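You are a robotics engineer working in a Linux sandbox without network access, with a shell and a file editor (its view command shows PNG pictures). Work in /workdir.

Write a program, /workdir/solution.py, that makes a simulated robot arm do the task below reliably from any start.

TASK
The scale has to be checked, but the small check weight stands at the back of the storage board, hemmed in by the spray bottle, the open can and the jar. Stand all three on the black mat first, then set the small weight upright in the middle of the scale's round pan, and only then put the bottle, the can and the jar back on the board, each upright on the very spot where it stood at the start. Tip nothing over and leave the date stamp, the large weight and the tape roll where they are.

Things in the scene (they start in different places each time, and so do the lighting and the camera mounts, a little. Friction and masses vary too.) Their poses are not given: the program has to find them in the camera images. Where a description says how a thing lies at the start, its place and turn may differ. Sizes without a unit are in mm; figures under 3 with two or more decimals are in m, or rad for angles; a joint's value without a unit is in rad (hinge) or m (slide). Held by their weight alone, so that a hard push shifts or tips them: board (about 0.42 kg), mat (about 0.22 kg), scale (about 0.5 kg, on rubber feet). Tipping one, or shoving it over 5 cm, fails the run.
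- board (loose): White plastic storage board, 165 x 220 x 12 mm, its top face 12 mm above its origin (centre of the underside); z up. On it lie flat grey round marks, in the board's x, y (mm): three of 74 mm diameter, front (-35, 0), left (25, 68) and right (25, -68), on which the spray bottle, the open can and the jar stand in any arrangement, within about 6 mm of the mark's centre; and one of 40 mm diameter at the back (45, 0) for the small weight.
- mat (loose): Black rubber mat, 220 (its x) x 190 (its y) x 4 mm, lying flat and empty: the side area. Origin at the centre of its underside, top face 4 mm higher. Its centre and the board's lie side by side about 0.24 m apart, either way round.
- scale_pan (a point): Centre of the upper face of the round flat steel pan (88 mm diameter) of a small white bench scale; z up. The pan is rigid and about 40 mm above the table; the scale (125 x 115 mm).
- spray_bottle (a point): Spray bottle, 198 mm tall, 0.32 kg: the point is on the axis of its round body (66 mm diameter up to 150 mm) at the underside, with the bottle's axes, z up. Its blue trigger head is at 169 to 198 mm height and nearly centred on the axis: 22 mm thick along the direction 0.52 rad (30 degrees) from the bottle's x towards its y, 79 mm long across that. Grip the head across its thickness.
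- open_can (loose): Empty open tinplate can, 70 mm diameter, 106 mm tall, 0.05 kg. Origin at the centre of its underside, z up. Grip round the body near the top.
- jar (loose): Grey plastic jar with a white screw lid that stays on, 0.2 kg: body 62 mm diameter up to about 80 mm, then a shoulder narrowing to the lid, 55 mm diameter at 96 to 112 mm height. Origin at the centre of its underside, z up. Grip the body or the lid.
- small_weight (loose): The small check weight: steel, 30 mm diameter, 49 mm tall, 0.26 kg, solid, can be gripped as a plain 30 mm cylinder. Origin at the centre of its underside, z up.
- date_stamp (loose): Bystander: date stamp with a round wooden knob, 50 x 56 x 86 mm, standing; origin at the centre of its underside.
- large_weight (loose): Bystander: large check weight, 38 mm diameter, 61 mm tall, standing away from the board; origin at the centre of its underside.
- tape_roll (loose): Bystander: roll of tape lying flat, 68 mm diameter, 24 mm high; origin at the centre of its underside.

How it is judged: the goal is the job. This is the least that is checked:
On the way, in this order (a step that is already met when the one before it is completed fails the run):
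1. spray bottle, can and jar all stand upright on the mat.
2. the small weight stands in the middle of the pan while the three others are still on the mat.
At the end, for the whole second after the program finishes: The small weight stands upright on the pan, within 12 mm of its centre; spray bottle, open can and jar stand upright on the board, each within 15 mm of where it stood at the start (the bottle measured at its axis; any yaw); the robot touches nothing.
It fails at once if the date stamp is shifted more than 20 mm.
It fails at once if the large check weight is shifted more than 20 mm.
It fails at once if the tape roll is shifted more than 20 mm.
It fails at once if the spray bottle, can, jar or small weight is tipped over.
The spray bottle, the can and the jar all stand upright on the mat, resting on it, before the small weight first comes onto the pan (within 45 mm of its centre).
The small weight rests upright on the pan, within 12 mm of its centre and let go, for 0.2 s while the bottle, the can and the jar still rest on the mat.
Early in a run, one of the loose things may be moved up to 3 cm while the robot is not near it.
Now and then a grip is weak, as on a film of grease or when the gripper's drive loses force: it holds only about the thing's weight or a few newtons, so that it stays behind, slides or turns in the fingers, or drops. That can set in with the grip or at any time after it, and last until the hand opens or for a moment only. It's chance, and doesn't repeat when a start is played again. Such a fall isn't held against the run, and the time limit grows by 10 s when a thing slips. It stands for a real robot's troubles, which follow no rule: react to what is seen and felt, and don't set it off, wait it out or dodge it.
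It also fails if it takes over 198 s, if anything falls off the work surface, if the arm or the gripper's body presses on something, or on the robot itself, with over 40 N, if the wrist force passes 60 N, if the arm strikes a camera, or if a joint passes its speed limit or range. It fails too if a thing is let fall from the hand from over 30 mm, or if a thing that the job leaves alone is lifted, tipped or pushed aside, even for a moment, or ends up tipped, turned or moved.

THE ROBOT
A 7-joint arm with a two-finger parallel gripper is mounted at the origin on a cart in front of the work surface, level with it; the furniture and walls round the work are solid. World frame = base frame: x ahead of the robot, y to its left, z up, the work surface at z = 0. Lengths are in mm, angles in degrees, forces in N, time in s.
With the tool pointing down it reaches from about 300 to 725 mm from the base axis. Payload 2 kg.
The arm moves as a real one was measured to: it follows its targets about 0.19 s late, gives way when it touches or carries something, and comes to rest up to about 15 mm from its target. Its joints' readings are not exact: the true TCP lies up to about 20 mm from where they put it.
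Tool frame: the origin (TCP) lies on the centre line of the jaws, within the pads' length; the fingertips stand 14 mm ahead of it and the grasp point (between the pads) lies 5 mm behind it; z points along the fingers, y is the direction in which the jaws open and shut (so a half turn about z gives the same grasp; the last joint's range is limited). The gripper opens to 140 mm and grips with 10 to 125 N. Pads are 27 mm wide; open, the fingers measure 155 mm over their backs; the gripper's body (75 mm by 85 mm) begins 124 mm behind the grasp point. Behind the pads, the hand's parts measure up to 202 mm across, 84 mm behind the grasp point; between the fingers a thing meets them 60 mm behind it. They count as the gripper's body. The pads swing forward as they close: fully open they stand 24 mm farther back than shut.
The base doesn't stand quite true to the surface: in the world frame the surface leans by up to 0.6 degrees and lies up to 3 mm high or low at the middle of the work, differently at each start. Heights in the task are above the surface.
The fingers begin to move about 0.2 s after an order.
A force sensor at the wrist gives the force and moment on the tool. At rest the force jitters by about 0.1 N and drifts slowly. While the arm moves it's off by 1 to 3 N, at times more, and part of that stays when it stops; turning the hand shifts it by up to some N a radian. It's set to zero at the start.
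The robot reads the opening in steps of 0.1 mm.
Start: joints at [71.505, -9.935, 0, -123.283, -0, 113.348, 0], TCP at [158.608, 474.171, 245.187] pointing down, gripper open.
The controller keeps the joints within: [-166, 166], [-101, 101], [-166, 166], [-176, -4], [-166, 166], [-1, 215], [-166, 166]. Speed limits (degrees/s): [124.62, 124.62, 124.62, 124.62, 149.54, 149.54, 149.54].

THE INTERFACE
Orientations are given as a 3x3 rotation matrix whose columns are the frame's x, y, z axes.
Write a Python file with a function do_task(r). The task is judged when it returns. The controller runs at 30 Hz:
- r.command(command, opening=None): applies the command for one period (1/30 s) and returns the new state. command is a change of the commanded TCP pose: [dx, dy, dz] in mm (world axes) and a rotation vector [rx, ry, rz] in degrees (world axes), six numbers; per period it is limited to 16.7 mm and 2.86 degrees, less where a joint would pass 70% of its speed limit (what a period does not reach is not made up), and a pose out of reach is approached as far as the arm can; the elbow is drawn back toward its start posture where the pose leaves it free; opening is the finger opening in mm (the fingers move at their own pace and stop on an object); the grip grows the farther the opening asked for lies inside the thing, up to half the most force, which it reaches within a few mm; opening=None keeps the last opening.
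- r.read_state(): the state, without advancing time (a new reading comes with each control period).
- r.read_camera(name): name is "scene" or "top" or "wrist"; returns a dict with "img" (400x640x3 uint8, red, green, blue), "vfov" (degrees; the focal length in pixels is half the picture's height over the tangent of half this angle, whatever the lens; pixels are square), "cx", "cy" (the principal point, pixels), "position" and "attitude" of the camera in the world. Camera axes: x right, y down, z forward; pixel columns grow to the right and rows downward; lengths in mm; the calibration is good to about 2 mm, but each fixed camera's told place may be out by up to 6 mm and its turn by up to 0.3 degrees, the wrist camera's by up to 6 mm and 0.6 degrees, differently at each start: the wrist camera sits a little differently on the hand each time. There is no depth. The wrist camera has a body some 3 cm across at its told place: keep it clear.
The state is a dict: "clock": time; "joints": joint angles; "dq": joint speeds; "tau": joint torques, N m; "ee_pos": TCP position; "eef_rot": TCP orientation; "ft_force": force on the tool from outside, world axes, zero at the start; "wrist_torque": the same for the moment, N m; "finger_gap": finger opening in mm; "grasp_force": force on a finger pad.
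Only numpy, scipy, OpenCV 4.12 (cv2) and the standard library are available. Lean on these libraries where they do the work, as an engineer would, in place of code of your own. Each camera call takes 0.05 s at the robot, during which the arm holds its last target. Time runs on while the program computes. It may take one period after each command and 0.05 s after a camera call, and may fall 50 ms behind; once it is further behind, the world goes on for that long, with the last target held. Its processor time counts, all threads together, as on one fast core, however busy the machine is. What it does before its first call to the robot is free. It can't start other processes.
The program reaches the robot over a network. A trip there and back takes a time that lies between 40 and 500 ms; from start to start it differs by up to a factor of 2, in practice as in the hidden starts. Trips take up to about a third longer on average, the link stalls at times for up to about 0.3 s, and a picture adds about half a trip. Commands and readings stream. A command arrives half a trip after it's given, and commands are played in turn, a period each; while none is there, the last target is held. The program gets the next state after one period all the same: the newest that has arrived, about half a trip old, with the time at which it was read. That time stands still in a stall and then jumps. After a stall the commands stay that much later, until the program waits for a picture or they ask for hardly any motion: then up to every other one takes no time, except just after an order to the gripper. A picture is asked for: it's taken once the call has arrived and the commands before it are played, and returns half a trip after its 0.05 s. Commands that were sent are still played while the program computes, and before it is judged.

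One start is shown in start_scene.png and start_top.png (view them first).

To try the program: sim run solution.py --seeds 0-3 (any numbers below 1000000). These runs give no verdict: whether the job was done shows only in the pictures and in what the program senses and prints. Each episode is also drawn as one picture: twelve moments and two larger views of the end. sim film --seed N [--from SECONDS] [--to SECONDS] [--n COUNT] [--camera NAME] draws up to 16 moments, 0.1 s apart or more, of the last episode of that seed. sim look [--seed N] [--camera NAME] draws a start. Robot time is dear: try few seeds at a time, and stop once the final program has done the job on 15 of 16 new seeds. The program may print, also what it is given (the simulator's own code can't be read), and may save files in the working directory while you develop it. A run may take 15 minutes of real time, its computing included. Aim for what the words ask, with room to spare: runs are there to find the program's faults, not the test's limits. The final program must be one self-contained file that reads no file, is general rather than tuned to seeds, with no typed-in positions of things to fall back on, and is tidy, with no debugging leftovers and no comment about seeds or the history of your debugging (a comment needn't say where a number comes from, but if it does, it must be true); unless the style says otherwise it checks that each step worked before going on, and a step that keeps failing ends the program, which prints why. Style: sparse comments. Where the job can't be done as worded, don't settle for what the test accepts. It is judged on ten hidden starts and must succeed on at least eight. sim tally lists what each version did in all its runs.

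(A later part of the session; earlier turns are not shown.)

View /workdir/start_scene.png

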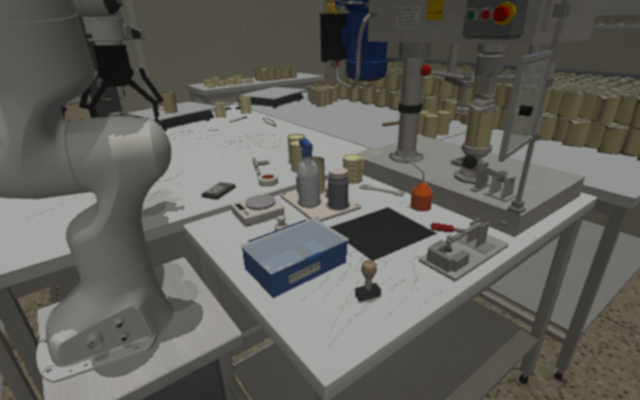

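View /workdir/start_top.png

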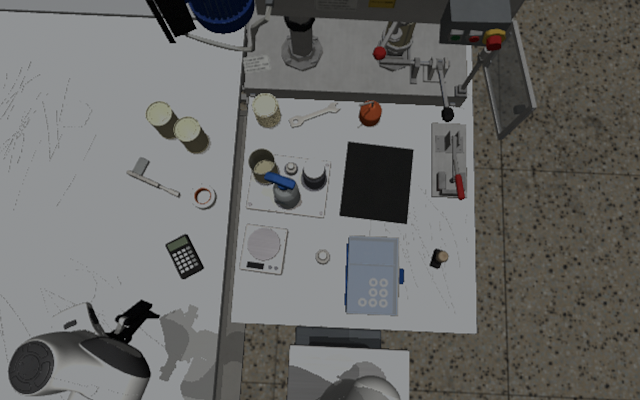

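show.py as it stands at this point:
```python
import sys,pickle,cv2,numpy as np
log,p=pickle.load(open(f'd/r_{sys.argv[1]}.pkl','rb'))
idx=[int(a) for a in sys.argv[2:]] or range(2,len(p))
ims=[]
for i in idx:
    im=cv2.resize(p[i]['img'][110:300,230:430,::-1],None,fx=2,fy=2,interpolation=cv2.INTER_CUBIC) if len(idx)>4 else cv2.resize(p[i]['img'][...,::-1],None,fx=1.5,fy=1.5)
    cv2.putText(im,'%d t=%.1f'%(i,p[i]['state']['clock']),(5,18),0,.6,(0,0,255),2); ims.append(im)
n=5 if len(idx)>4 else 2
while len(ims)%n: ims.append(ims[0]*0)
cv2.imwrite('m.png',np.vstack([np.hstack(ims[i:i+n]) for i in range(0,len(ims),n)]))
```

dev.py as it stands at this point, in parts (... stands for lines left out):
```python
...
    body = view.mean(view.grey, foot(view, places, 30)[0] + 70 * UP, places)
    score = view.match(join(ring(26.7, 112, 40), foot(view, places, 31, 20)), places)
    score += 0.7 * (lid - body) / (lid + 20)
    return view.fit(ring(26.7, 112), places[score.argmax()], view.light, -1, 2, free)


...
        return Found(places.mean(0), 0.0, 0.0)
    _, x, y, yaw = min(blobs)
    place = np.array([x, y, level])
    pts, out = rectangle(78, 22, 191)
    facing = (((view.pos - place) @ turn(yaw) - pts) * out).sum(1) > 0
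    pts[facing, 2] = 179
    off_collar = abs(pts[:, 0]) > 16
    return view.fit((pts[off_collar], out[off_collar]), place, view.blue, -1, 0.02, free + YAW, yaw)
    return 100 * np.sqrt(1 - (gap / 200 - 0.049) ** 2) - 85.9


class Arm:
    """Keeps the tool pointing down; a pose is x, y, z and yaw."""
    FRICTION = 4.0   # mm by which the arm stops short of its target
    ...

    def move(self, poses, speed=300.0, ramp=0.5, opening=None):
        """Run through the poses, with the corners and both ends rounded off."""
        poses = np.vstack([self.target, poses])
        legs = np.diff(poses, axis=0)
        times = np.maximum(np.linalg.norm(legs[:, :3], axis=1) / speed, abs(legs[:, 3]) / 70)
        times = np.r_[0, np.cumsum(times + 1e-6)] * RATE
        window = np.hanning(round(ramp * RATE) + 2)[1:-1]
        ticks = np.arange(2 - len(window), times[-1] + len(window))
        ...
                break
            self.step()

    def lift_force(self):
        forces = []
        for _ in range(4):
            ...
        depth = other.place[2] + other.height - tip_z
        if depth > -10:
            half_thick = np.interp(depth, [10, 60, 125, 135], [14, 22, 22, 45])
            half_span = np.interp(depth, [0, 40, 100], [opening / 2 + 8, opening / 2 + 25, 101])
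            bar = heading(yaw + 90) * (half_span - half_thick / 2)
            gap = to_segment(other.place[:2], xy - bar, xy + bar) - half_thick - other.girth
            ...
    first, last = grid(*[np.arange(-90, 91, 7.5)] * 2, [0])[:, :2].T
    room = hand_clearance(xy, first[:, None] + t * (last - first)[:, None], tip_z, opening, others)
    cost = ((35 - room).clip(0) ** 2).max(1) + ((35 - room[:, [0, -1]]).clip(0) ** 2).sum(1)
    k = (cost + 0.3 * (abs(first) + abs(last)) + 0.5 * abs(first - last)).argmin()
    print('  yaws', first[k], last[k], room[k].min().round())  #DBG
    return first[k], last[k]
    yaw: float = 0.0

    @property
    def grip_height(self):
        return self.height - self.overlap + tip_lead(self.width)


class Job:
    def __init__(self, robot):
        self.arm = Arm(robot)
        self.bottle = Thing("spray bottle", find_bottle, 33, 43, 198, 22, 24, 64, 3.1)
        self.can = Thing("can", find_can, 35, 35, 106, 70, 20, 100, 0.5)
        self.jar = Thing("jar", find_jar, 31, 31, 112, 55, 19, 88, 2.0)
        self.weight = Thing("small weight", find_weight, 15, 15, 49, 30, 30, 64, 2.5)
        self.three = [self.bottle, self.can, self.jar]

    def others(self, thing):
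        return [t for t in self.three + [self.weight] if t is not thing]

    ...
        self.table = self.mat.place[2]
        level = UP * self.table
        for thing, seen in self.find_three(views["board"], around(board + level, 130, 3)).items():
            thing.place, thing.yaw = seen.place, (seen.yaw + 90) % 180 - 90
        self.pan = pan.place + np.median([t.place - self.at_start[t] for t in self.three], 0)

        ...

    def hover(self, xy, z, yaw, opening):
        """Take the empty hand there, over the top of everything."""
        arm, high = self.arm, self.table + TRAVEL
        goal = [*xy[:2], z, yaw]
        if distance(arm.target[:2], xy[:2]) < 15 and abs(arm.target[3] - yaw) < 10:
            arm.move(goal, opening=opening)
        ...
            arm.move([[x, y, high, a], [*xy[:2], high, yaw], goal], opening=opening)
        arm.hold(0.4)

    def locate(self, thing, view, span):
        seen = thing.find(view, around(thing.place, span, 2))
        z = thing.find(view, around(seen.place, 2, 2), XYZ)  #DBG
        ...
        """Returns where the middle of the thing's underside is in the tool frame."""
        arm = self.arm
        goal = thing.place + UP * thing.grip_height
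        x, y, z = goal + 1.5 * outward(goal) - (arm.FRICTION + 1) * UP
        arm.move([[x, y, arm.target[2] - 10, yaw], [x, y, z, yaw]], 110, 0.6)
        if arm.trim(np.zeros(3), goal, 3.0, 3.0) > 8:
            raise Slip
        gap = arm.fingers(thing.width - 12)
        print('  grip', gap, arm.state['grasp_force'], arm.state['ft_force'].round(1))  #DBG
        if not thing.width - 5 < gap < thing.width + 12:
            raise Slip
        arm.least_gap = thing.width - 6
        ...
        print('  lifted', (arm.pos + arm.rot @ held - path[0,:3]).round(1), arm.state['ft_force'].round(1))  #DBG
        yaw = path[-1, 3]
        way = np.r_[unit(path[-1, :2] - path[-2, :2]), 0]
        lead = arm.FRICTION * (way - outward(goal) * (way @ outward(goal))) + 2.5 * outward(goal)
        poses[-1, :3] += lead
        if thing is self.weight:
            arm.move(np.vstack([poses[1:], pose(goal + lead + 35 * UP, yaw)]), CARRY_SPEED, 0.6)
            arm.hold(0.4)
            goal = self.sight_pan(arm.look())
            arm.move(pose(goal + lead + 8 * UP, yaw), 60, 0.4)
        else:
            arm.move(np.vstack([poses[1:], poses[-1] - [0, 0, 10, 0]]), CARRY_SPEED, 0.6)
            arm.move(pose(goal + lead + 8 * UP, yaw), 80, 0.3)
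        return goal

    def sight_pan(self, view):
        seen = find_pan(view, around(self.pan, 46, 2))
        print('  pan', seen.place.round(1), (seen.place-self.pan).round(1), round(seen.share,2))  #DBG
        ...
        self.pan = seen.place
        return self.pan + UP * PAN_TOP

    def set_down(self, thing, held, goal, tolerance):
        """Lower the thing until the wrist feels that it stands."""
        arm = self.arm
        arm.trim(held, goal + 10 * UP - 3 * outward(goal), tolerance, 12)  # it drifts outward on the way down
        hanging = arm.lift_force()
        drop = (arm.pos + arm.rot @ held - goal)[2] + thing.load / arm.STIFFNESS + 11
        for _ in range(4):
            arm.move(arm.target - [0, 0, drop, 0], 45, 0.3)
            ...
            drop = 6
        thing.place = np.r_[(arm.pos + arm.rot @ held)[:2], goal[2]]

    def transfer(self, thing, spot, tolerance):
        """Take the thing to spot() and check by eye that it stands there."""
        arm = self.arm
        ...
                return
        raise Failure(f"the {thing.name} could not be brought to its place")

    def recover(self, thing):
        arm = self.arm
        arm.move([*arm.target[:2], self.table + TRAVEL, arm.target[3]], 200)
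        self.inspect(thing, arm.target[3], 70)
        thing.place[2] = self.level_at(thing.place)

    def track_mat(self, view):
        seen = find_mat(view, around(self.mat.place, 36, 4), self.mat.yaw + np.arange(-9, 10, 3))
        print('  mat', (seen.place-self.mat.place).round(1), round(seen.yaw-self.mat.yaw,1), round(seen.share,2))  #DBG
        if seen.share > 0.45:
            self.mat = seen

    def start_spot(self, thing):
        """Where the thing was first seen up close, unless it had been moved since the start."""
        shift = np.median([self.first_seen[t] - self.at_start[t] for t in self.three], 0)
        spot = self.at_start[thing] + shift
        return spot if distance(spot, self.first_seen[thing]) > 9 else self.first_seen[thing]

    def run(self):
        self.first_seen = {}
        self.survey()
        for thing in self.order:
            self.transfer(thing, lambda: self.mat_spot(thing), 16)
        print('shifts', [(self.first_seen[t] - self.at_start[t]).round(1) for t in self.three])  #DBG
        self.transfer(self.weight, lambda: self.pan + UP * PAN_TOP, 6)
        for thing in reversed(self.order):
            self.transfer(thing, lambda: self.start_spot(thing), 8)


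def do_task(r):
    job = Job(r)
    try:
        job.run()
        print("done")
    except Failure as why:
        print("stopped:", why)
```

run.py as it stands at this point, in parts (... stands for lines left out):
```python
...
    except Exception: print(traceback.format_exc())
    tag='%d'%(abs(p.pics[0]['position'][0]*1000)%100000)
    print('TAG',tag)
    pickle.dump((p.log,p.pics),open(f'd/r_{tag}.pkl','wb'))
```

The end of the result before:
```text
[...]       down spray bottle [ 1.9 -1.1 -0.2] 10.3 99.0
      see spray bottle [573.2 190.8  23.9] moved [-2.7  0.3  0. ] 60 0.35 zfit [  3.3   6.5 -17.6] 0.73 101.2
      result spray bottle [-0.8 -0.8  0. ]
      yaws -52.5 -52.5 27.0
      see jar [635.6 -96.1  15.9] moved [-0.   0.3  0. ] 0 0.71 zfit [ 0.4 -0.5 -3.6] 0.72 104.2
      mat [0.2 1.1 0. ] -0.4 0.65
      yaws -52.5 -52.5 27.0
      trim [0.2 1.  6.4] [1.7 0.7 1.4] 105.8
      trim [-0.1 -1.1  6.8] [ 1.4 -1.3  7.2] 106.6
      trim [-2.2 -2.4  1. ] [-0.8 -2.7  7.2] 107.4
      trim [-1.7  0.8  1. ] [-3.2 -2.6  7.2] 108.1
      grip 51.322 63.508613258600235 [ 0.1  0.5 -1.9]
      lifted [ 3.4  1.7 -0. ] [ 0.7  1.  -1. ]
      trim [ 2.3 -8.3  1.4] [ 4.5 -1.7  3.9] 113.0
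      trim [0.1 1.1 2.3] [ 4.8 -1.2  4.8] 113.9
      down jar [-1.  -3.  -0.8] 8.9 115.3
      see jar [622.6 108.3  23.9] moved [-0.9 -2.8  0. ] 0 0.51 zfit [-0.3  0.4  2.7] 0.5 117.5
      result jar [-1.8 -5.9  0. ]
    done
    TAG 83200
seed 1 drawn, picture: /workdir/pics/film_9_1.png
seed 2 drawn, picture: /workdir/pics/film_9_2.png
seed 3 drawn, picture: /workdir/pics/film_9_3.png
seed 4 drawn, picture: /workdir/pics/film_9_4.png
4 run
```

View /workdir/pics/film_9_3.png

```bash
cd /workdir; python3 show.py 61068
```

View /workdir/m.png

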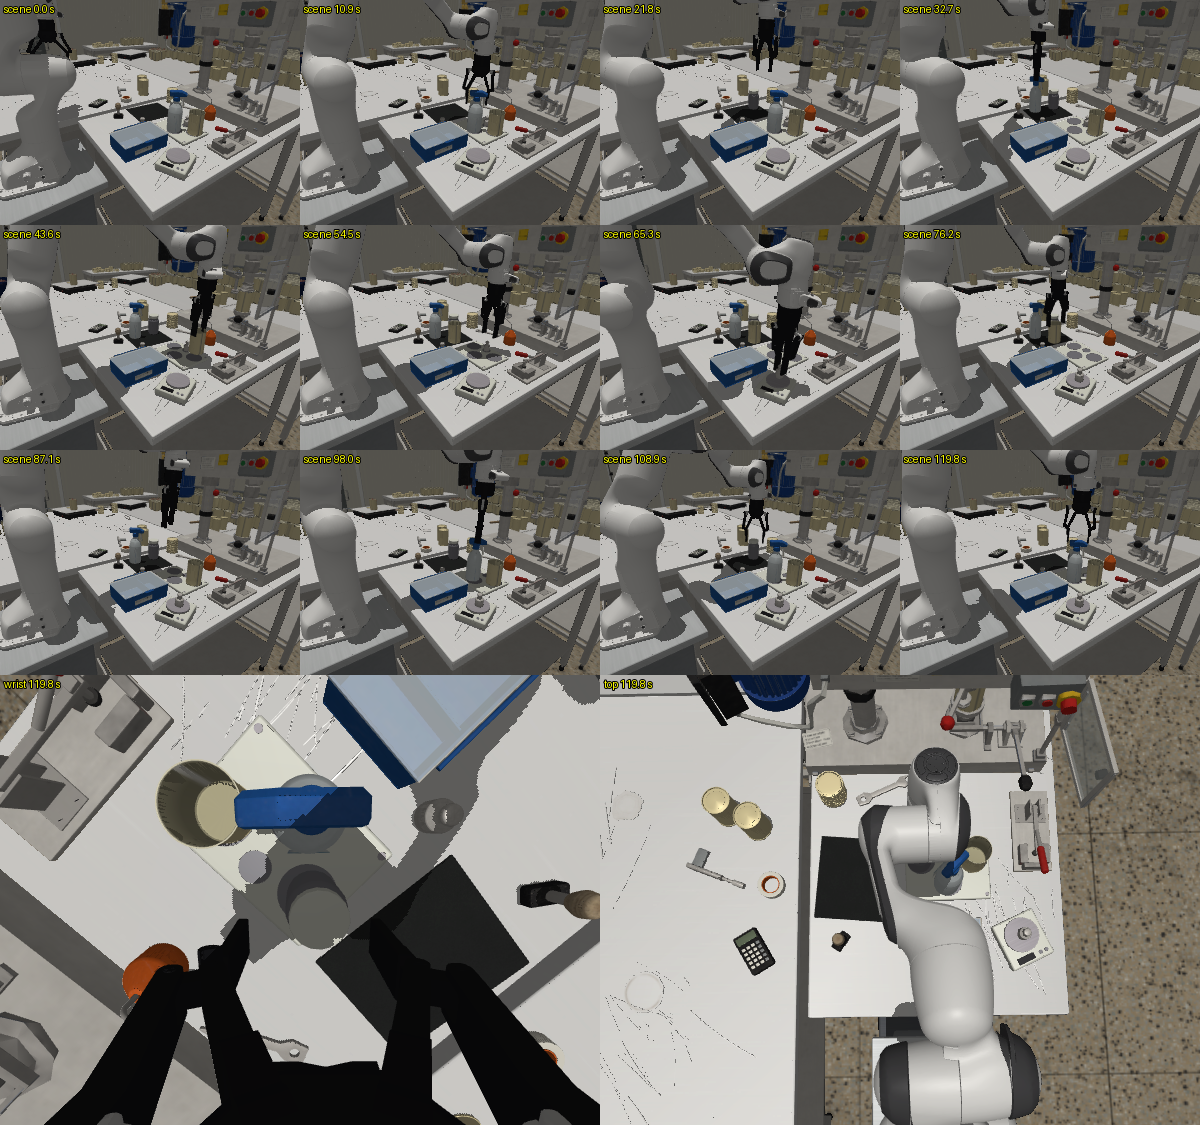

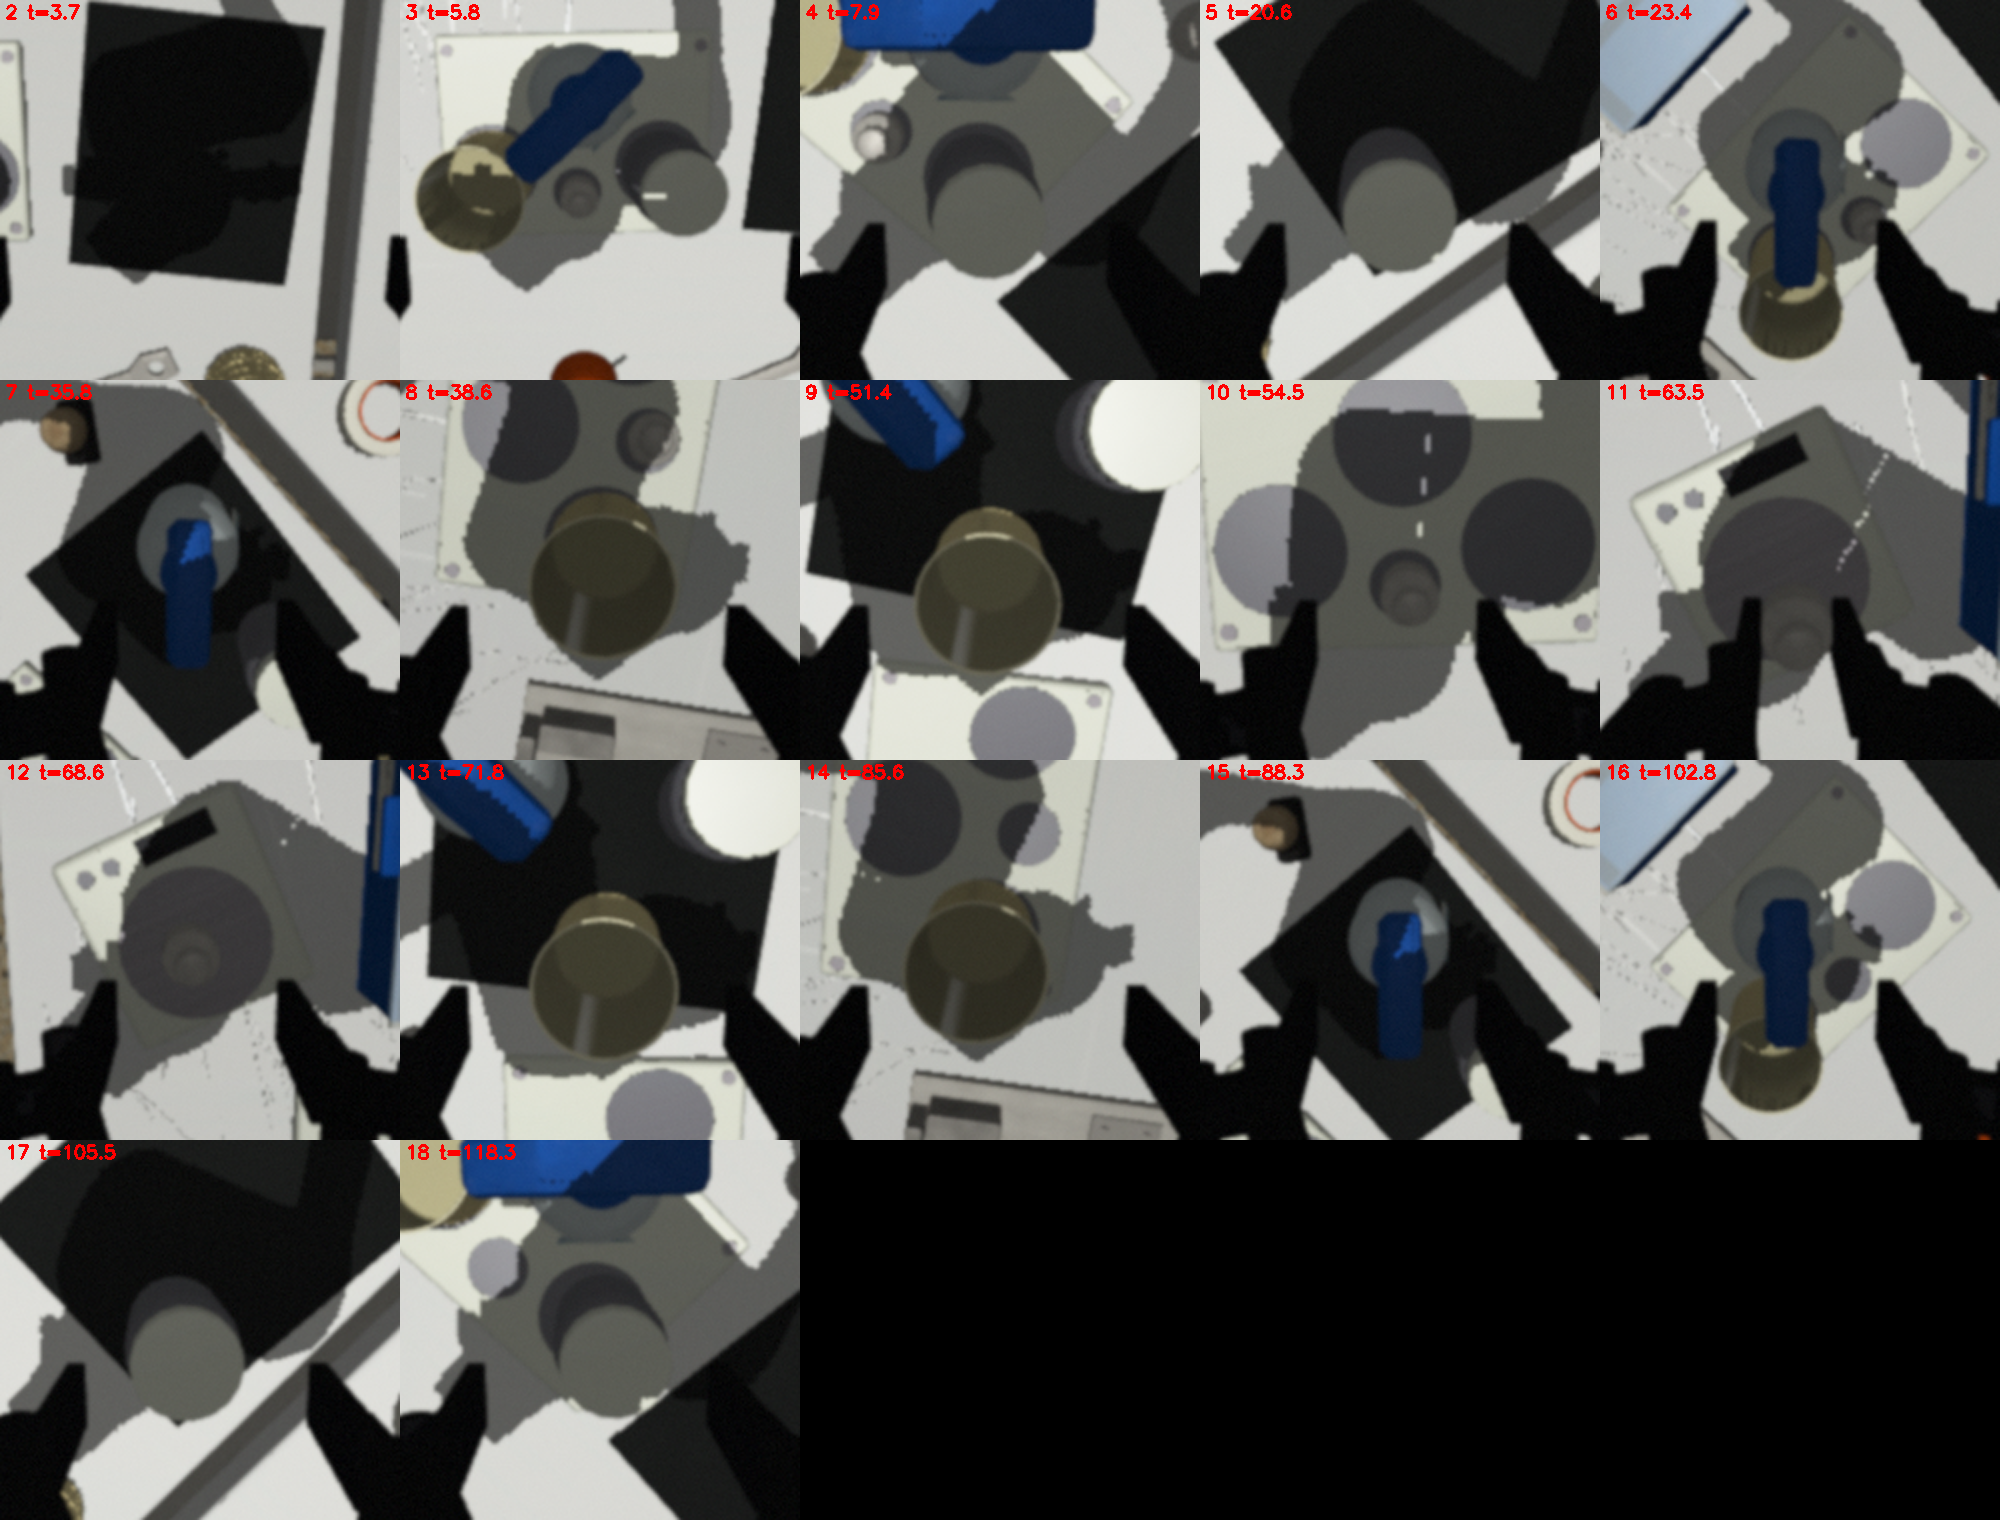

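```bash
cd /workdir; python3 - <<'E'
s=open('dev.py').read()
def rep(a,b):
    global s
    assert s.count(a)>=1,a
    s=s.replace(a,b)
def between(a,b,new):
    global s
    i=s.index(a); j=s.index(b,i); s=s[:i]+new+s[j:]
rep("goal + 1.5 * outward(goal) - (arm.FRICTION + 1) * UP","goal + 1.5 * outward(goal) + UP")
rep("lead = arm.FRICTION * (way - outward(goal) * (way @ outward(goal))) + 2.5 * outward(goal)",
    "sideways = way - outward(goal) * (way @ outward(goal))\n        lead = 3 * outward(goal) - 4 * sideways  # the arm falls short outward and overshoots sideways")
rep("rectangle(78, 22, 191)","rectangle(73, 22, 189)")
rep("pts[facing, 2] = 179","pts[facing, 2] = 181")
rep('find_bottle, 33, 43','find_bottle, 37, 42')
rep("places[score.argmax()], view.light, -1, 2, free)","places[score.argmax()], view.grey, -1, 1.2, free)")
rep("cost + 0.3 * (abs(first) + abs(last)) + 0.5 * abs(first - last)","cost + 0.5 * (abs(first) + abs(last)) + 0.3 * abs(first - last)")
rep("[opening / 2 + 8, opening / 2 + 25, 101]","[opening / 2 + 8, opening / 2 + 25, 73 + opening / 5]")
rep("thing.width + 12:","thing.width + 4.5:")
rep("arm.STIFFNESS + 11","arm.STIFFNESS + 9")
rep('''class Arm:''','''def elbow_angle(p):
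    """Bend of the elbow with the tool pointing down at p."""
    wrist = np.hypot(np.hypot(p[:, 0], p[:, 1]) - 88, p[:, 2])
    return np.degrees(np.arccos(np.clip((wrist ** 2 - 327 ** 2 - 393 ** 2) / (2 * 327 * 393), -1, 1)))


class Arm:''')
between("        poses = np.vstack([self.target, poses])","        times = np.r_[0",'''        corners = np.vstack([self.target, poses])
        poses = np.linspace(corners[:-1], corners[1:], 8, axis=1).reshape(-1, 4)
        legs = np.diff(poses, axis=0)
        times = np.max([np.linalg.norm(legs[:, :3], axis=1) / speed, abs(legs[:, 3]) / 65,
                        abs(np.diff(elbow_angle(poses))) / 60], 0)
''')
rep('''    def lift_force(self):''','''    def resync(self):
        """At rest and empty-handed: allow for commanded motion that the controller has cut."""
        lost = self.pos - self.target[:3]
        if np.linalg.norm(lost) > 14:
            print('  resync', lost)  #DBG
            self.target = self.target + np.r_[lost, 0]

    def lift_force(self):''')
between("    def locate(self","    def plan(",'''    def inspect(self, thing, yaw):
        """Measure the thing from close above it, and with it whatever may have been moved."""
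        for rise in (50, 85, 120):
            self.hover(thing.place, thing.place[2] + thing.height + rise, yaw, thing.opening)
            view = self.arm.look()
            seen = thing.find(view, around(thing.place, 42, 2))
            print('  see', thing.name, seen.place.round(1), 'moved', (seen.place-thing.place).round(1), round(seen.yaw), round(seen.share,2), round(self.arm.state['clock'],1))  #DBG
            if seen.share >= SURE:
                thing.seen_at(seen)
                self.first_seen.setdefault(thing, thing.place)
                self.track_mat(view)
                if thing is self.weight and distance(thing.place, self.pan) < 50 and not self.track_pan(view):
                    continue
                return
        raise Failure(f"the {thing.name} is not to be seen standing where it should be")

    def track_mat(self, view):
        seen = find_mat(view, around(self.mat.place, 36, 4), self.mat.yaw + np.arange(-9, 10, 3))
        if distance(seen.place,self.mat.place)>7: print('  mat', (seen.place-self.mat.place).round(1), round(seen.yaw-self.mat.yaw,1), round(seen.share,2))  #DBG
        if seen.share > 0.45:
            self.mat = seen

    def track_pan(self, view):
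        seen = find_pan(view, around(self.pan, 46, 2))
        print('  pan', seen.place.round(1), (seen.place-self.pan).round(1), round(seen.share,2))  #DBG
        if seen.share >= SURE:
            self.pan = seen.place
        return seen.share >= SURE

''')
between("    def sight_pan(","    def set_down","")
rep("            goal = self.sight_pan(arm.look())\n","            self.track_pan(arm.look())\n            goal = self.pan + UP * PAN_TOP\n")
rep('''    @property
    def grip_height''','''    def seen_at(self, seen):
        self.place = seen.place
        self.yaw += (seen.yaw - self.yaw + 90) % 180 - 90

    @property
    def grip_height''')
rep("thing.place, thing.yaw = seen.place, (seen.yaw + 90) % 180 - 90","thing.seen_at(seen)")
rep('''        arm, high = self.arm, self.table + TRAVEL
''','''        arm, high = self.arm, max(self.table + TRAVEL, z)
''')
between("    def transfer(","    def start_spot",'''    def recover(self, thing):
        """Let go, and find the thing again from two sides: it may have landed on something."""
        arm = self.arm
        arm.fingers(thing.opening)
        near, high = np.r_[thing.place[:2], self.level_at(thing.place)], self.table + TRAVEL
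        levels = [0, 30, 60] if thing is self.weight else [0]
        rays = []
        for side in (-45, 45):
            self.hover(near + [0, side, 0], high, arm.target[3], 140)
            view = arm.look()
            seen = max((thing.find(view, around(near + UP * z, 70, 2)) for z in levels), key=lambda f: f.share)
            print('  refind', seen, near)  #DBG
            rays.append((view.pos, unit(seen.place + UP * thing.height - view.pos)))
        across = [np.eye(3) - np.outer(d, d) for _, d in rays]
        place = np.linalg.solve(sum(across), sum(m @ p for m, (p, _) in zip(across, rays))) - UP * thing.height
        print('  crossed', place, self.level_at(place))  #DBG
        if distance(place, near) > 110 or not -20 < place[2] - self.table < 100:
            raise Failure(f"the {thing.name} slipped and is not to be seen standing")
        if thing is not self.weight or place[2] < self.level_at(place) + 15:
            place[2] = self.level_at(place)
        thing.seen_at(seen._replace(place=place))

    def transfer(self, thing, spot, tolerance):
        """Take the thing to spot(), until it is seen to stand there."""
        arm = self.arm
        self.inspect(thing, self.plan(thing, spot())[0, 3])
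        for _ in range(5):
            print('  result', thing.name, (thing.place - spot()).round(1))  #DBG
            if distance(thing.place, spot()) < tolerance:
                return
            path = self.plan(thing, spot())
            if abs(path[0, 3] - arm.target[3]) > 20:
                self.inspect(thing, path[0, 3])
                path = self.plan(thing, spot())
            arm.resync()
            held = None
            try:
                held = self.grip(thing, path[0, 3])
                goal = self.carry(thing, held, path, spot())
                self.set_down(thing, held, goal, tolerance / 3)
            except Slip:
                print(f"the {thing.name} is not in the hand at {arm.state['clock']:.0f} s")
                if held is not None:
                    thing.place = arm.pos + arm.rot @ held
                self.recover(thing)
                self.inspect(thing, self.plan(thing, spot())[0, 3])
            else:
                arm.least_gap = None
                arm.fingers(thing.opening)
                self.inspect(thing, arm.target[3])
        if distance(thing.place, spot()) >= tolerance:
            raise Failure(f"the {thing.name} could not be brought to its place")

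''')
rep("        self.first_seen = {}\n","")
rep("        self.three = [self.bottle, self.can, self.jar]\n","        self.three = [self.bottle, self.can, self.jar]\n        self.first_seen = {}\n")
rep('''            self.transfer(thing, lambda: self.start_spot(thing), 8)
''','''            self.transfer(thing, lambda: self.start_spot(thing), 8)
        for thing in self.order[1:]:  # in case the later ones have nudged them
            self.transfer(thing, lambda: self.start_spot(thing), 10)
''')
open('dev.py','w').write(s)
E
cat > rec.txt <<'E'

_do=do_task
def do_task(r):
    import pickle,traceback,os
    class P:
        def __init__(s): s.log=[];s.pics=[];s.c=np.zeros(6);s.o=None;s.t0=None;s.k=0
        def command(s,c,o=None):
            if o is not None:
                if o!=s.o and o in (10,58,43,18): s.k+=1; s.t0=0
                s.o=o
            if s.t0 is not None: s.t0+=1
            a=INJ.get(s.k)
            if a is not None and s.o in (10,58,43,18):
                if a<=s.t0<a+9: o=s.o+15
                elif s.t0==a+9: o=s.o; print('INJECTED',s.k)
            st=r.command(c,o); s.c=s.c+c; s.log.append((s.c,s.o,st)); return st
        def read_state(s): return r.read_state()
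        def read_camera(s,n):
            c=r.read_camera(n); s.pics.append(dict(c,name=n,state=r.read_state())); return c
    p=P()
    try: _do(p)
    except Exception: print(traceback.format_exc())
    T=r.read_state()['clock']
    weak=[(round(s['clock'],1),round(s['grasp_force'],1),round(s['finger_gap'],1)) for i,(c,o,s) in enumerate(p.log) if o in (10,58,43,18) and i>40 and p.log[i-40][1]==o and s['grasp_force']<45]
    if weak: print('WEAK',len(weak),weak[::max(1,len(weak)//6)])
    try:
        a=Arm(p); a.trips=[.2]; a.move([[*a.target[:2],280,a.target[3]],[300,420,300,40]]); a.hold(.5)
        v1=a.look('top'); v0=View(p.pics[0])
        mat = find_mat(v0, grid(np.arange(400, 750, 5), np.arange(-350, 400, 5), [0]), np.arange(-24, 25, 3))
        pl = np.vstack([around(mat.place + [0, 240 * k, BOARD_TOP], 130, 4) for k in (-1, 1)]);out=[]
        for fn in (find_bottle,find_can,find_jar):
            f=fn(v0,pl);g=distance(pl,f.place);pl=pl[(g>60)&(g<180)]; e=fn(v1,around(f.place,25,2)); out.append((round(float(distance(e.place,f.place)),1),round(float(e.share),2)))
        pl = grid(np.arange(250, 560, 3), np.arange(-380, 380, 3), [0])
        pan=find_pan(v1,around(find_pan(v0,pl[(distance(pl,f.place)>110)&(distance(pl,mat.place)>140)]).place,40,2)); w=find_weight(v1,around(pan.place+40*UP,25,1))
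        print('CHECK T=%.0f'%T,out,'weight',round(float(distance(w.place,pan.place)),1),round(float(w.share),2))
    except Exception: print(traceback.format_exc())
    tag='%d'%(abs(p.pics[0]['position'][0]*1000)%100000)
    print('TAG',tag)
    pickle.dump((p.log,p.pics),open(f'd/r_{tag}.pkl','wb'))
E
cat > go.sh <<'E'
(cat dev.py rec.txt; echo "INJ=dict([$2])") > run.py; sim run run.py --seeds $1
E
sh go.sh 5-12 > o2.txt; grep -E "^seed|peaks|CHECK|WEAK|TAG|not in|stopped|done|resync|Error|  mat " o2.txt; sed -n 1,110p o2.txt
```

```text
seed 5: ran (180.46 s, 2.52 s of it while the program computed)
  peaks (forces smoothed over 0.04 s; joint_speed as a share of its limit): {'wrist_N': 16.09, 'joint_speed': 0.6}
    mat [620.3 194.8   0. ] [656.9 169.   15. ] -5.0 0.69 pan [ 398.6 -241.7    0. ] 0.82
      mat [-5.4  8.1  0. ] -1.8 0.31
      mat [ 22.7 -14.2   0. ] -13.4 0.29
      mat [ 22.4 -13.2   0. ] -11.6 0.31
      mat [16.8 -8.7  0. ] -9.6 0.3
      mat [11.2 -4.5  0. ] -8.3 0.3
      mat [ -5.3 -16.6   0. ] 2.8 0.34
    done
    CHECK T=175 [(3.8, 0.88), (3.3, 0.65), (3.3, 0.75)] weight 2.2 0.68
    TAG 49981
seed 6: ran (129.32 s, 2.26 s of it while the program computed)
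  peaks (forces smoothed over 0.04 s; joint_speed as a share of its limit): {'wrist_N': 10.64, 'joint_speed': 0.57}
    mat [619.8 -86.7   0. ] [ 611.6 -109.    11.1] -2.9 1.0 pan [378.9 227.7   0. ] 0.71
      mat [3.5 6.6 0. ] 0.1 0.47
      mat [-5.5 -5.9  0. ] 0.3 0.7
      mat [0.5 8.1 0. ] -0.1 0.66
      mat [-0.7 -7.7  0. ] 0.0 0.76
      mat [5.6 6.4 0. ] -0.4 0.47
      mat [-3.7 -7.   0. ] -0.1 0.6
    done
    CHECK T=125 [(5.0, 1.0), (1.4, 0.64), (6.4, 0.64)] weight 8.3 0.88
    TAG 67307
seed 7: ran (145.84 s, 2.23 s of it while the program computed)
  peaks (forces smoothed over 0.04 s; joint_speed as a share of its limit): {'wrist_N': 11.31, 'joint_speed': 0.6}
    mat [603.4 190.9   0. ] [618.4 182.3  14.4] 3.8 0.98 pan [ 353.2 -249.     0. ] 0.94
      mat [2.1 6.7 0. ] -0.1 0.62
      mat [ -2.7 -10.3   0. ] 0.1 0.71
      mat [2.5 9.3 0. ] -0.3 0.56
      mat [ -4.1 -11.4   0. ] 1.0 0.44
      mat [-17.8 -14.4   0. ] 1.2 0.28
      mat [-17.7 -14.3   0. ] 1.0 0.28
      mat [-3.6 -7.9  0. ] 0.3 0.5
      mat [ 4.  10.9  0. ] -0.7 0.62
      mat [-2.7 -8.6  0. ] 0.3 0.71
      mat [3.  9.6 0. ] -0.0 0.6
    done
    CHECK T=140 [(5.7, 0.72), (1.5, 0.65), (7.9, 0.79)] weight 4.5 0.63
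    TAG 68144
seed 8: ran (117.64 s, 2.15 s of it while the program computed)
  peaks (forces smoothed over 0.04 s; joint_speed as a share of its limit): {'wrist_N': 11.13, 'joint_speed': 0.52}
    mat [601.6 -73.5   0. ] [630.7 -79.7   9.8] -2.1 1.0 pan [ 368.8 -226.9    0. ] 0.7
      mat [-3.4 -6.6  0. ] 0.3 0.79
      mat [ 3.6 10.2  0. ] -0.7 0.7
      mat [-2.7 -6.6  0. ] 0.7 0.64
      mat [-7.8 39.   0. ] 0.6 0.3
      mat [2.9 7.3 0. ] -0.5 0.7
      mat [ -3.5 -10.4   0. ] 0.7 0.79
      mat [3.4 6.7 0. ] -0.3 0.58
    done
    CHECK T=113 [(3.9, 0.73), (4.8, 0.69), (7.4, 0.84)] weight 5.9 0.8
    TAG 53344
seed 9: ran (132.2 s, 1.95 s of it while the program computed)
  peaks (forces smoothed over 0.04 s; joint_speed as a share of its limit): {'wrist_N': 11.12, 'joint_speed': 0.5}
    mat [606.7 179.6   0. ] [600.4 189.6   7.6] 5.3 1.0 pan [391.6 203.6   0. ] 0.86
      mat [0.7 7.6 0. ] -0.2 0.84
      mat [-3.9 -6.2  0. ] 0.4 0.56
      mat [2.7 7.5 0. ] -0.1 0.7
      mat [  1.5 -11.    0. ] -0.1 0.26
      mat [-2.9 -9.2  0. ] 0.0 0.36
      mat [-6.2  4.2  0. ] 0.3 0.56
      mat [ 5.9 -4.   0. ] -0.2 0.85
      mat [-3.6 -8.6  0. ] 0.2 0.3
      mat [-1.6 -8.5  0. ] 0.2 0.31
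      mat [-2.6 -6.7  0. ] 0.2 0.55
      mat [4. 6. 0.] -0.5 0.81
      mat [-1.1 -6.9  0. ] 0.2 0.51
    done
    CHECK T=127 [(4.8, 0.92), (6.0, 0.75), (0.9, 0.8)] weight 5.7 0.83
    TAG 56535
seed 10: ran (134.58 s, 2.25 s of it while the program computed)
  peaks (forces smoothed over 0.04 s; joint_speed as a share of its limit): {'wrist_N': 10.15, 'joint_speed': 0.6}
    mat [603.9 -70.2   0. ] [615.2 -88.1  10.4] 4.1 1.0 pan [403.4 214.6   0. ] 0.94
      mat [0.5 7.2 0. ] -0.1 0.66
      mat [-4.6 -7.1  0. ] 0.3 0.79
      mat [1.6 9.8 0. ] -0.5 0.7
      mat [-30.1  -1.1   0. ] -2.3 0.2
      mat [ -1.5 -10.3   0. ] 0.5 0.8
      mat [4.4 7.4 0. ] -0.2 0.61
    done
    CHECK T=130 [(3.1, 0.97), (4.9, 0.69), (1.9, 0.69)] weight 3.2 0.73
    TAG 71701
seed 11: stopped at 97.44 s: the arm or the gripper's body pressed on something with over 40 N (gripper body/arm wrist3 on can_seamer_c11) (97.44 s, 1.42 s of it while the program computed)
  peaks (forces smoothed over 0.04 s; joint_speed as a share of its limit): {'wrist_N': 41.94, 'joint_speed': 0.47}
    mat [612.3 -80.4   0. ] [ 637.8 -113.1   10.2] -5.4 1.0 pan [375.5 172.4   0. ] 0.82
      mat [ 2.2 10.7  0. ] -0.2 0.79
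      mat [-4.2 -6.9  0. ] 0.6 0.66
      mat [5.6 8.5 0. ] -0.5 0.75
      mat [-1.2 -8.   0. ] 0.4 0.69
      mat [-5.4  7.1  0. ] 0.7 0.32
      mat [1.3 8.  0. ] -0.7 0.74
      mat [-5.8 -9.8  0. ] 1.3 0.67
      mat [4.1 8.4 0. ] -1.0 0.78
      mat [ -3.3 -11.5   0. ] 0.1 0.84
      resync [-15.19270487  -5.35949917  -5.830638  ]
seed 12: ran (62.66 s, 1.54 s of it while the program computed)
  peaks (forces smoothed over 0.04 s; joint_speed as a share of its limit): {'wrist_N': 8.39, 'joint_speed': 0.4}
    mat [569.6 195.8   0. ] [604.6 192.3  13. ] -5.7 0.99 pan [ 397.4 -252.1    0. ] 0.65
      mat [-0.4 -9.2  0. ] 1.5 0.29
      mat [-8.5 -7.3  0. ] 0.7 0.51
      mat [2.3 9.8 0. ] -0.3 0.67
      mat [ -6.8 -14.9   0. ] 0.9 0.49
      mat [ 9.1 12.4  0. ] -0.9 0.44
    the small weight is not in the hand at 54 s
    stopped: the small weight slipped and is not to be seen standing
    CHECK T=58 [(0.0, 0.0), (30.0, 1.0), (20.0, 0.12)] weight 43.3 0.35
    TAG 45282
seed 5 drawn, picture: /workdir/pics/film_17_5.png
seed 6 drawn, picture: /workdir/pics/film_17_6.png
seed 7 drawn, picture: /workdir/pics/film_17_7.png
seed 8 drawn, picture: /workdir/pics/film_17_8.png
seed 9 drawn, picture: /workdir/pics/film_17_9.png
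seed 10 drawn, picture: /workdir/pics/film_17_10.png
seed 11 drawn, picture: /workdir/pics/film_17_11.png
seed 12 drawn, picture: /workdir/pics/film_17_12.png
seed 5: ran (180.46 s, 2.52 s of it while the program computed)
  peaks (forces smoothed over 0.04 s; joint_speed as a share of its limit): {'wrist_N': 16.09, 'joint_speed': 0.6}
  printed:
    fingers [-2.4 -3.2 -1.4] -0.31 1.0
       spray bottle [562.9 -64.2  12. ] 69 0.72
       can [ 616.5 -127.7   12. ] 0 0.65
       jar [622.   10.7  12. ] 0 0.75
    mat [620.3 194.8   0. ] [656.9 169.   15. ] -5.0 0.69 pan [ 398.6 -241.7    0. ] 0.82
       spray bottle [569.8 -71.7  27. ] 68 0.48
       can [ 626.  -137.4   27. ] 0 0.71
       jar [631.8  -3.2  27. ] 0 0.86
      yaws 45.0 0.0 28.0
      see jar [6.323e+02 2.000e-01 2.700e+01] moved [0.5 3.4 0. ] 0 0.68 8.4
      mat [-5.4  8.1  0. ] -1.8 0.31
      result jar [ -34.5 -195.6    8. ]
      yaws 45.0 0.0 31.0
      trim [-0.7 -4.7 -1.6] [ 0.8 -4.7 -0.6] 10.1
      trim [-0.7 -0.2 -1.4] [ 0.2 -4.2 -0.4] 10.9
      grip 50.384 64.02485445141792 [0.2 0.2 1.6]
      lifted [3.9 1.5 0.4] [ 0.1  0.  -2.2]
      trim [-1.4 -3.1 -5.8] [ 4.4 -2.7 -3.3] 15.9
      down jar [0.9 2.5 8.1] 10.9 17.7
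      see jar [685.4 200.2  19. ] moved [17.6  1.9  0. ] 0 0.69 19.8
      result jar [19.8  0.2  0. ]
      yaws 0.0 0.0 151.0
      trim [ 4.3 -3.4  1.2] [ 5.8 -3.   2.2] 21.5
      trim [ 3.3 -0.2  1.2] [ 8.5 -2.7  2.2] 22.4
      trim [ 0.8 -0.4  0.1] [ 8.8 -3.1  1.1] 23.2
      grip 51.992000000000004 55.040489516977686 [-1.3 -0.9  1.7]
      lifted [9.8 2.7 0. ] [ 0.4 -0.2 -1.8]
      trim [-5.5 -2.5  4. ] [-1.3 -0.8  6.5] 26.7
      trim [-2.5 -1.5  4.1] [-4.8 -2.8  6.6] 27.6
      down jar [-1.1  0.6 -1.6] 6.3 29.1
      see jar [665.5 203.   19. ] moved [0.9 2.4 0. ] 0 0.65 31.2
      result jar [-0.2  3.3  0. ]
      see spray bottle [572.3 -76.9  27. ] moved [ 2.6 -5.2  0. ] 68 0.57 33.7
      mat [ 22.7 -14.2   0. ] -13.4 0.29
      result spray bottle [ -29.2 -302.8    8. ]
      trim [-0.9 -3.4 -0. ] [ 0.6 -3.6  1. ] 35.4
      trim [-0.5  0.5 -0. ] [ 0.  -3.2  1. ] 36.2
      grip 17.956 63.31417761160992 [-0.2 -0.1  0.7]
      lifted [4.6 0.7 0.4] [-0.2 -0.1 -2.5]
      trim [-0.2 -4.7 -6.1] [ 3.1 -2.7 -1.2] 42.0
      down spray bottle [-1.4  3.9  7.1] 13.9 43.7
      see spray bottle [618.  239.5  19. ] moved [17.9  9.7  0. ] 69 0.57 46.0
      result spray bottle [14.7 15.7  0. ]
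      trim [-1.   1.1  0.1] [0.4 1.6 1.1] 47.7
      grip 25.192 61.059481501579285 [-0.   0.2  0.6]
      lifted [6.3 0.4 0.5] [ 0.1 -0.2 -3.1]
      trim [-4.4 -0.2  3.2] [-2.3  0.8  8.1] 51.4
      down spray bottle [ 2.9  1.3 -3.6] 6.4 52.9
      see spray bottle [612.4 229.6  19. ] moved [6.3 4.4 0. ] 69 0.62 55.2
      result spray bottle [9.2 5.7 0. ]
      yaws 0.0 82.5 33.0
      see can [ 624.2 -139.6   27. ] moved [-1.8 -2.2  0. ] 0 0.62 57.9
      result can [ -26.6 -264.8    8. ]
      yaws 0.0 82.5 33.0
      trim [-0.7 -0.1  0.3] [ 0.7 -0.4  1.3] 59.6
      grip 66.196 65.43222468987925 [ 0.3 -0.6 -0. ]
      lifted [ 6.6  4.6 -0.9] [ 0.2 -0.2 -0.8]
      trim [ 0.2 -0.4 -2.6] [ 5.8 -2.1 -3.5] 65.0
      down can [-3.1  1.1  6.7] 7.3 66.5
      see can [657.3 136.3  19. ] moved [9.6 9.9 0. ] 0 0.86 68.8
      result can [ 6.5 11.2  0. ]
    shifts [array([  9.4, -12.6,  15. ]), array([  7.7, -11.9,  15. ]), array([ 10.3, -10.5,  15. ])]
      yaws 0.0 0.0 87.0
      see small weight [648.1 -71.1  27. ] moved [-1.   1.4  0. ] 0 0.68 72.1
      result small weight [240.  180.3 -28. ]
      yaws 0.0 0.0 86.0
      trim [-0.1  1.1  0.1] [1.3 1.  1.1] 73.8
      grip 26.666000000000004 63.2810939848423 [-0.1 -0.1  0.5]
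      lifted [4.4 4.3 0.1] [ 0.3 -0.5 -2.6]
      pan [ 406.3 -255.2   15. ] [-1.8 -3.8  0. ] 0.51
      trim [-5.4 -5.   0.4] [ 1.2 -4.6  4. ] 81.1
      trim [-0.4  2.   0.8] [ 0.2 -3.   4.4] 82.1
      trim [-0.1 -5.6  4.6] [-1.5 -2.   8.2] 83.0
      trim [ 2.3 -0.1  4.5] [ 0.8 -3.2  8. ] 83.9
      down small weight [-4.1  1.7 -3.4] 4.8 85.4
      see small weight [ 402.1 -255.5   55. ] moved [-0.2 -2.   0. ] 0 0.58 87.8
      pan [ 405.3 -257.7   15. ] [-0.9 -2.5  0. ] 0.4
      result small weight [-3.3  2.2  0. ]
      yaws 82.5 0.0 20.0
      see can [657.2 135.8  19. ] moved [-0.1 -0.5  0. ] 0 0.9 91.3
      result can [ 33.  275.5  -8. ]
      yaws 82.5 0.0 20.0
      trim [-1.1  3.5  0.6] [0.4 3.8 1.6] 93.0
      trim [-0.5  0.1  1.3] [-0.1  3.8  2.3] 93.8
      grip 67.536 66.04980202198931 [-0.3 -0.2  1.4]
      lifted [7.  0.9 0. ] [ 0.5 -0.2 -1. ]
      trim [-2.7  0.7  1.6] [2.5 2.4 0.7] 99.2
      trim [-1.7 -4.7  7.2] [-4.4  0.3  6.3] 100.2
      trim [ 0.  -1.   6.9] [-4.8 -1.8  6. ] 101.1
      down can [-5.9  4.3 -7. ] 0.2 102.4
      down can [ -7.1   4.6 -11.2] 0.1 103.6
      down can [ -6.6   4.6 -12.1] 4.3 104.8
      see can [ 609.8 -132.7   27. ] moved [-7.7  2.3  0. ] 0 0.6 106.9
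      result can [-14.3   6.9   0. ]
      yaws 0.0 0.0 191.0
      trim [-1.5 -3.5 -0. ] [-0.  -3.8  1. ] 108.6
      trim [-1.  -1.1 -0. ] [-1.  -4.8  1. ] 109.4
      grip 66.062 65.53198490095383 [ 0.5 -0.2 -0.4]
      lifted [ 6.1  1.8 -0.5] [ 0.4 -0.3 -1. ]
      trim [ 0.3 -7.3  3.8] [ 5.6 -5.8  2.9] 113.0
      trim [ 0.8 -1.7  3.2] [ 6.4 -6.4  2.4] 113.9
      down can [ 0.   1.3 -0.5] 5.3 115.3
      see can [ 625.7 -142.4   27. ] moved [ 1.5 -4.   0. ] 0 0.62 117.4
      result can [ 1.5 -2.7  0. ]
      see spray bottle [612.4 229.4  19. ] moved [ 0.  -0.2  0. ] 69 0.62 120.1
      result spray bottle [ 40.1 306.3  -8. ]
      trim [-1.7  1.5  0.7] [-0.3  2.   1.7] 121.8
```

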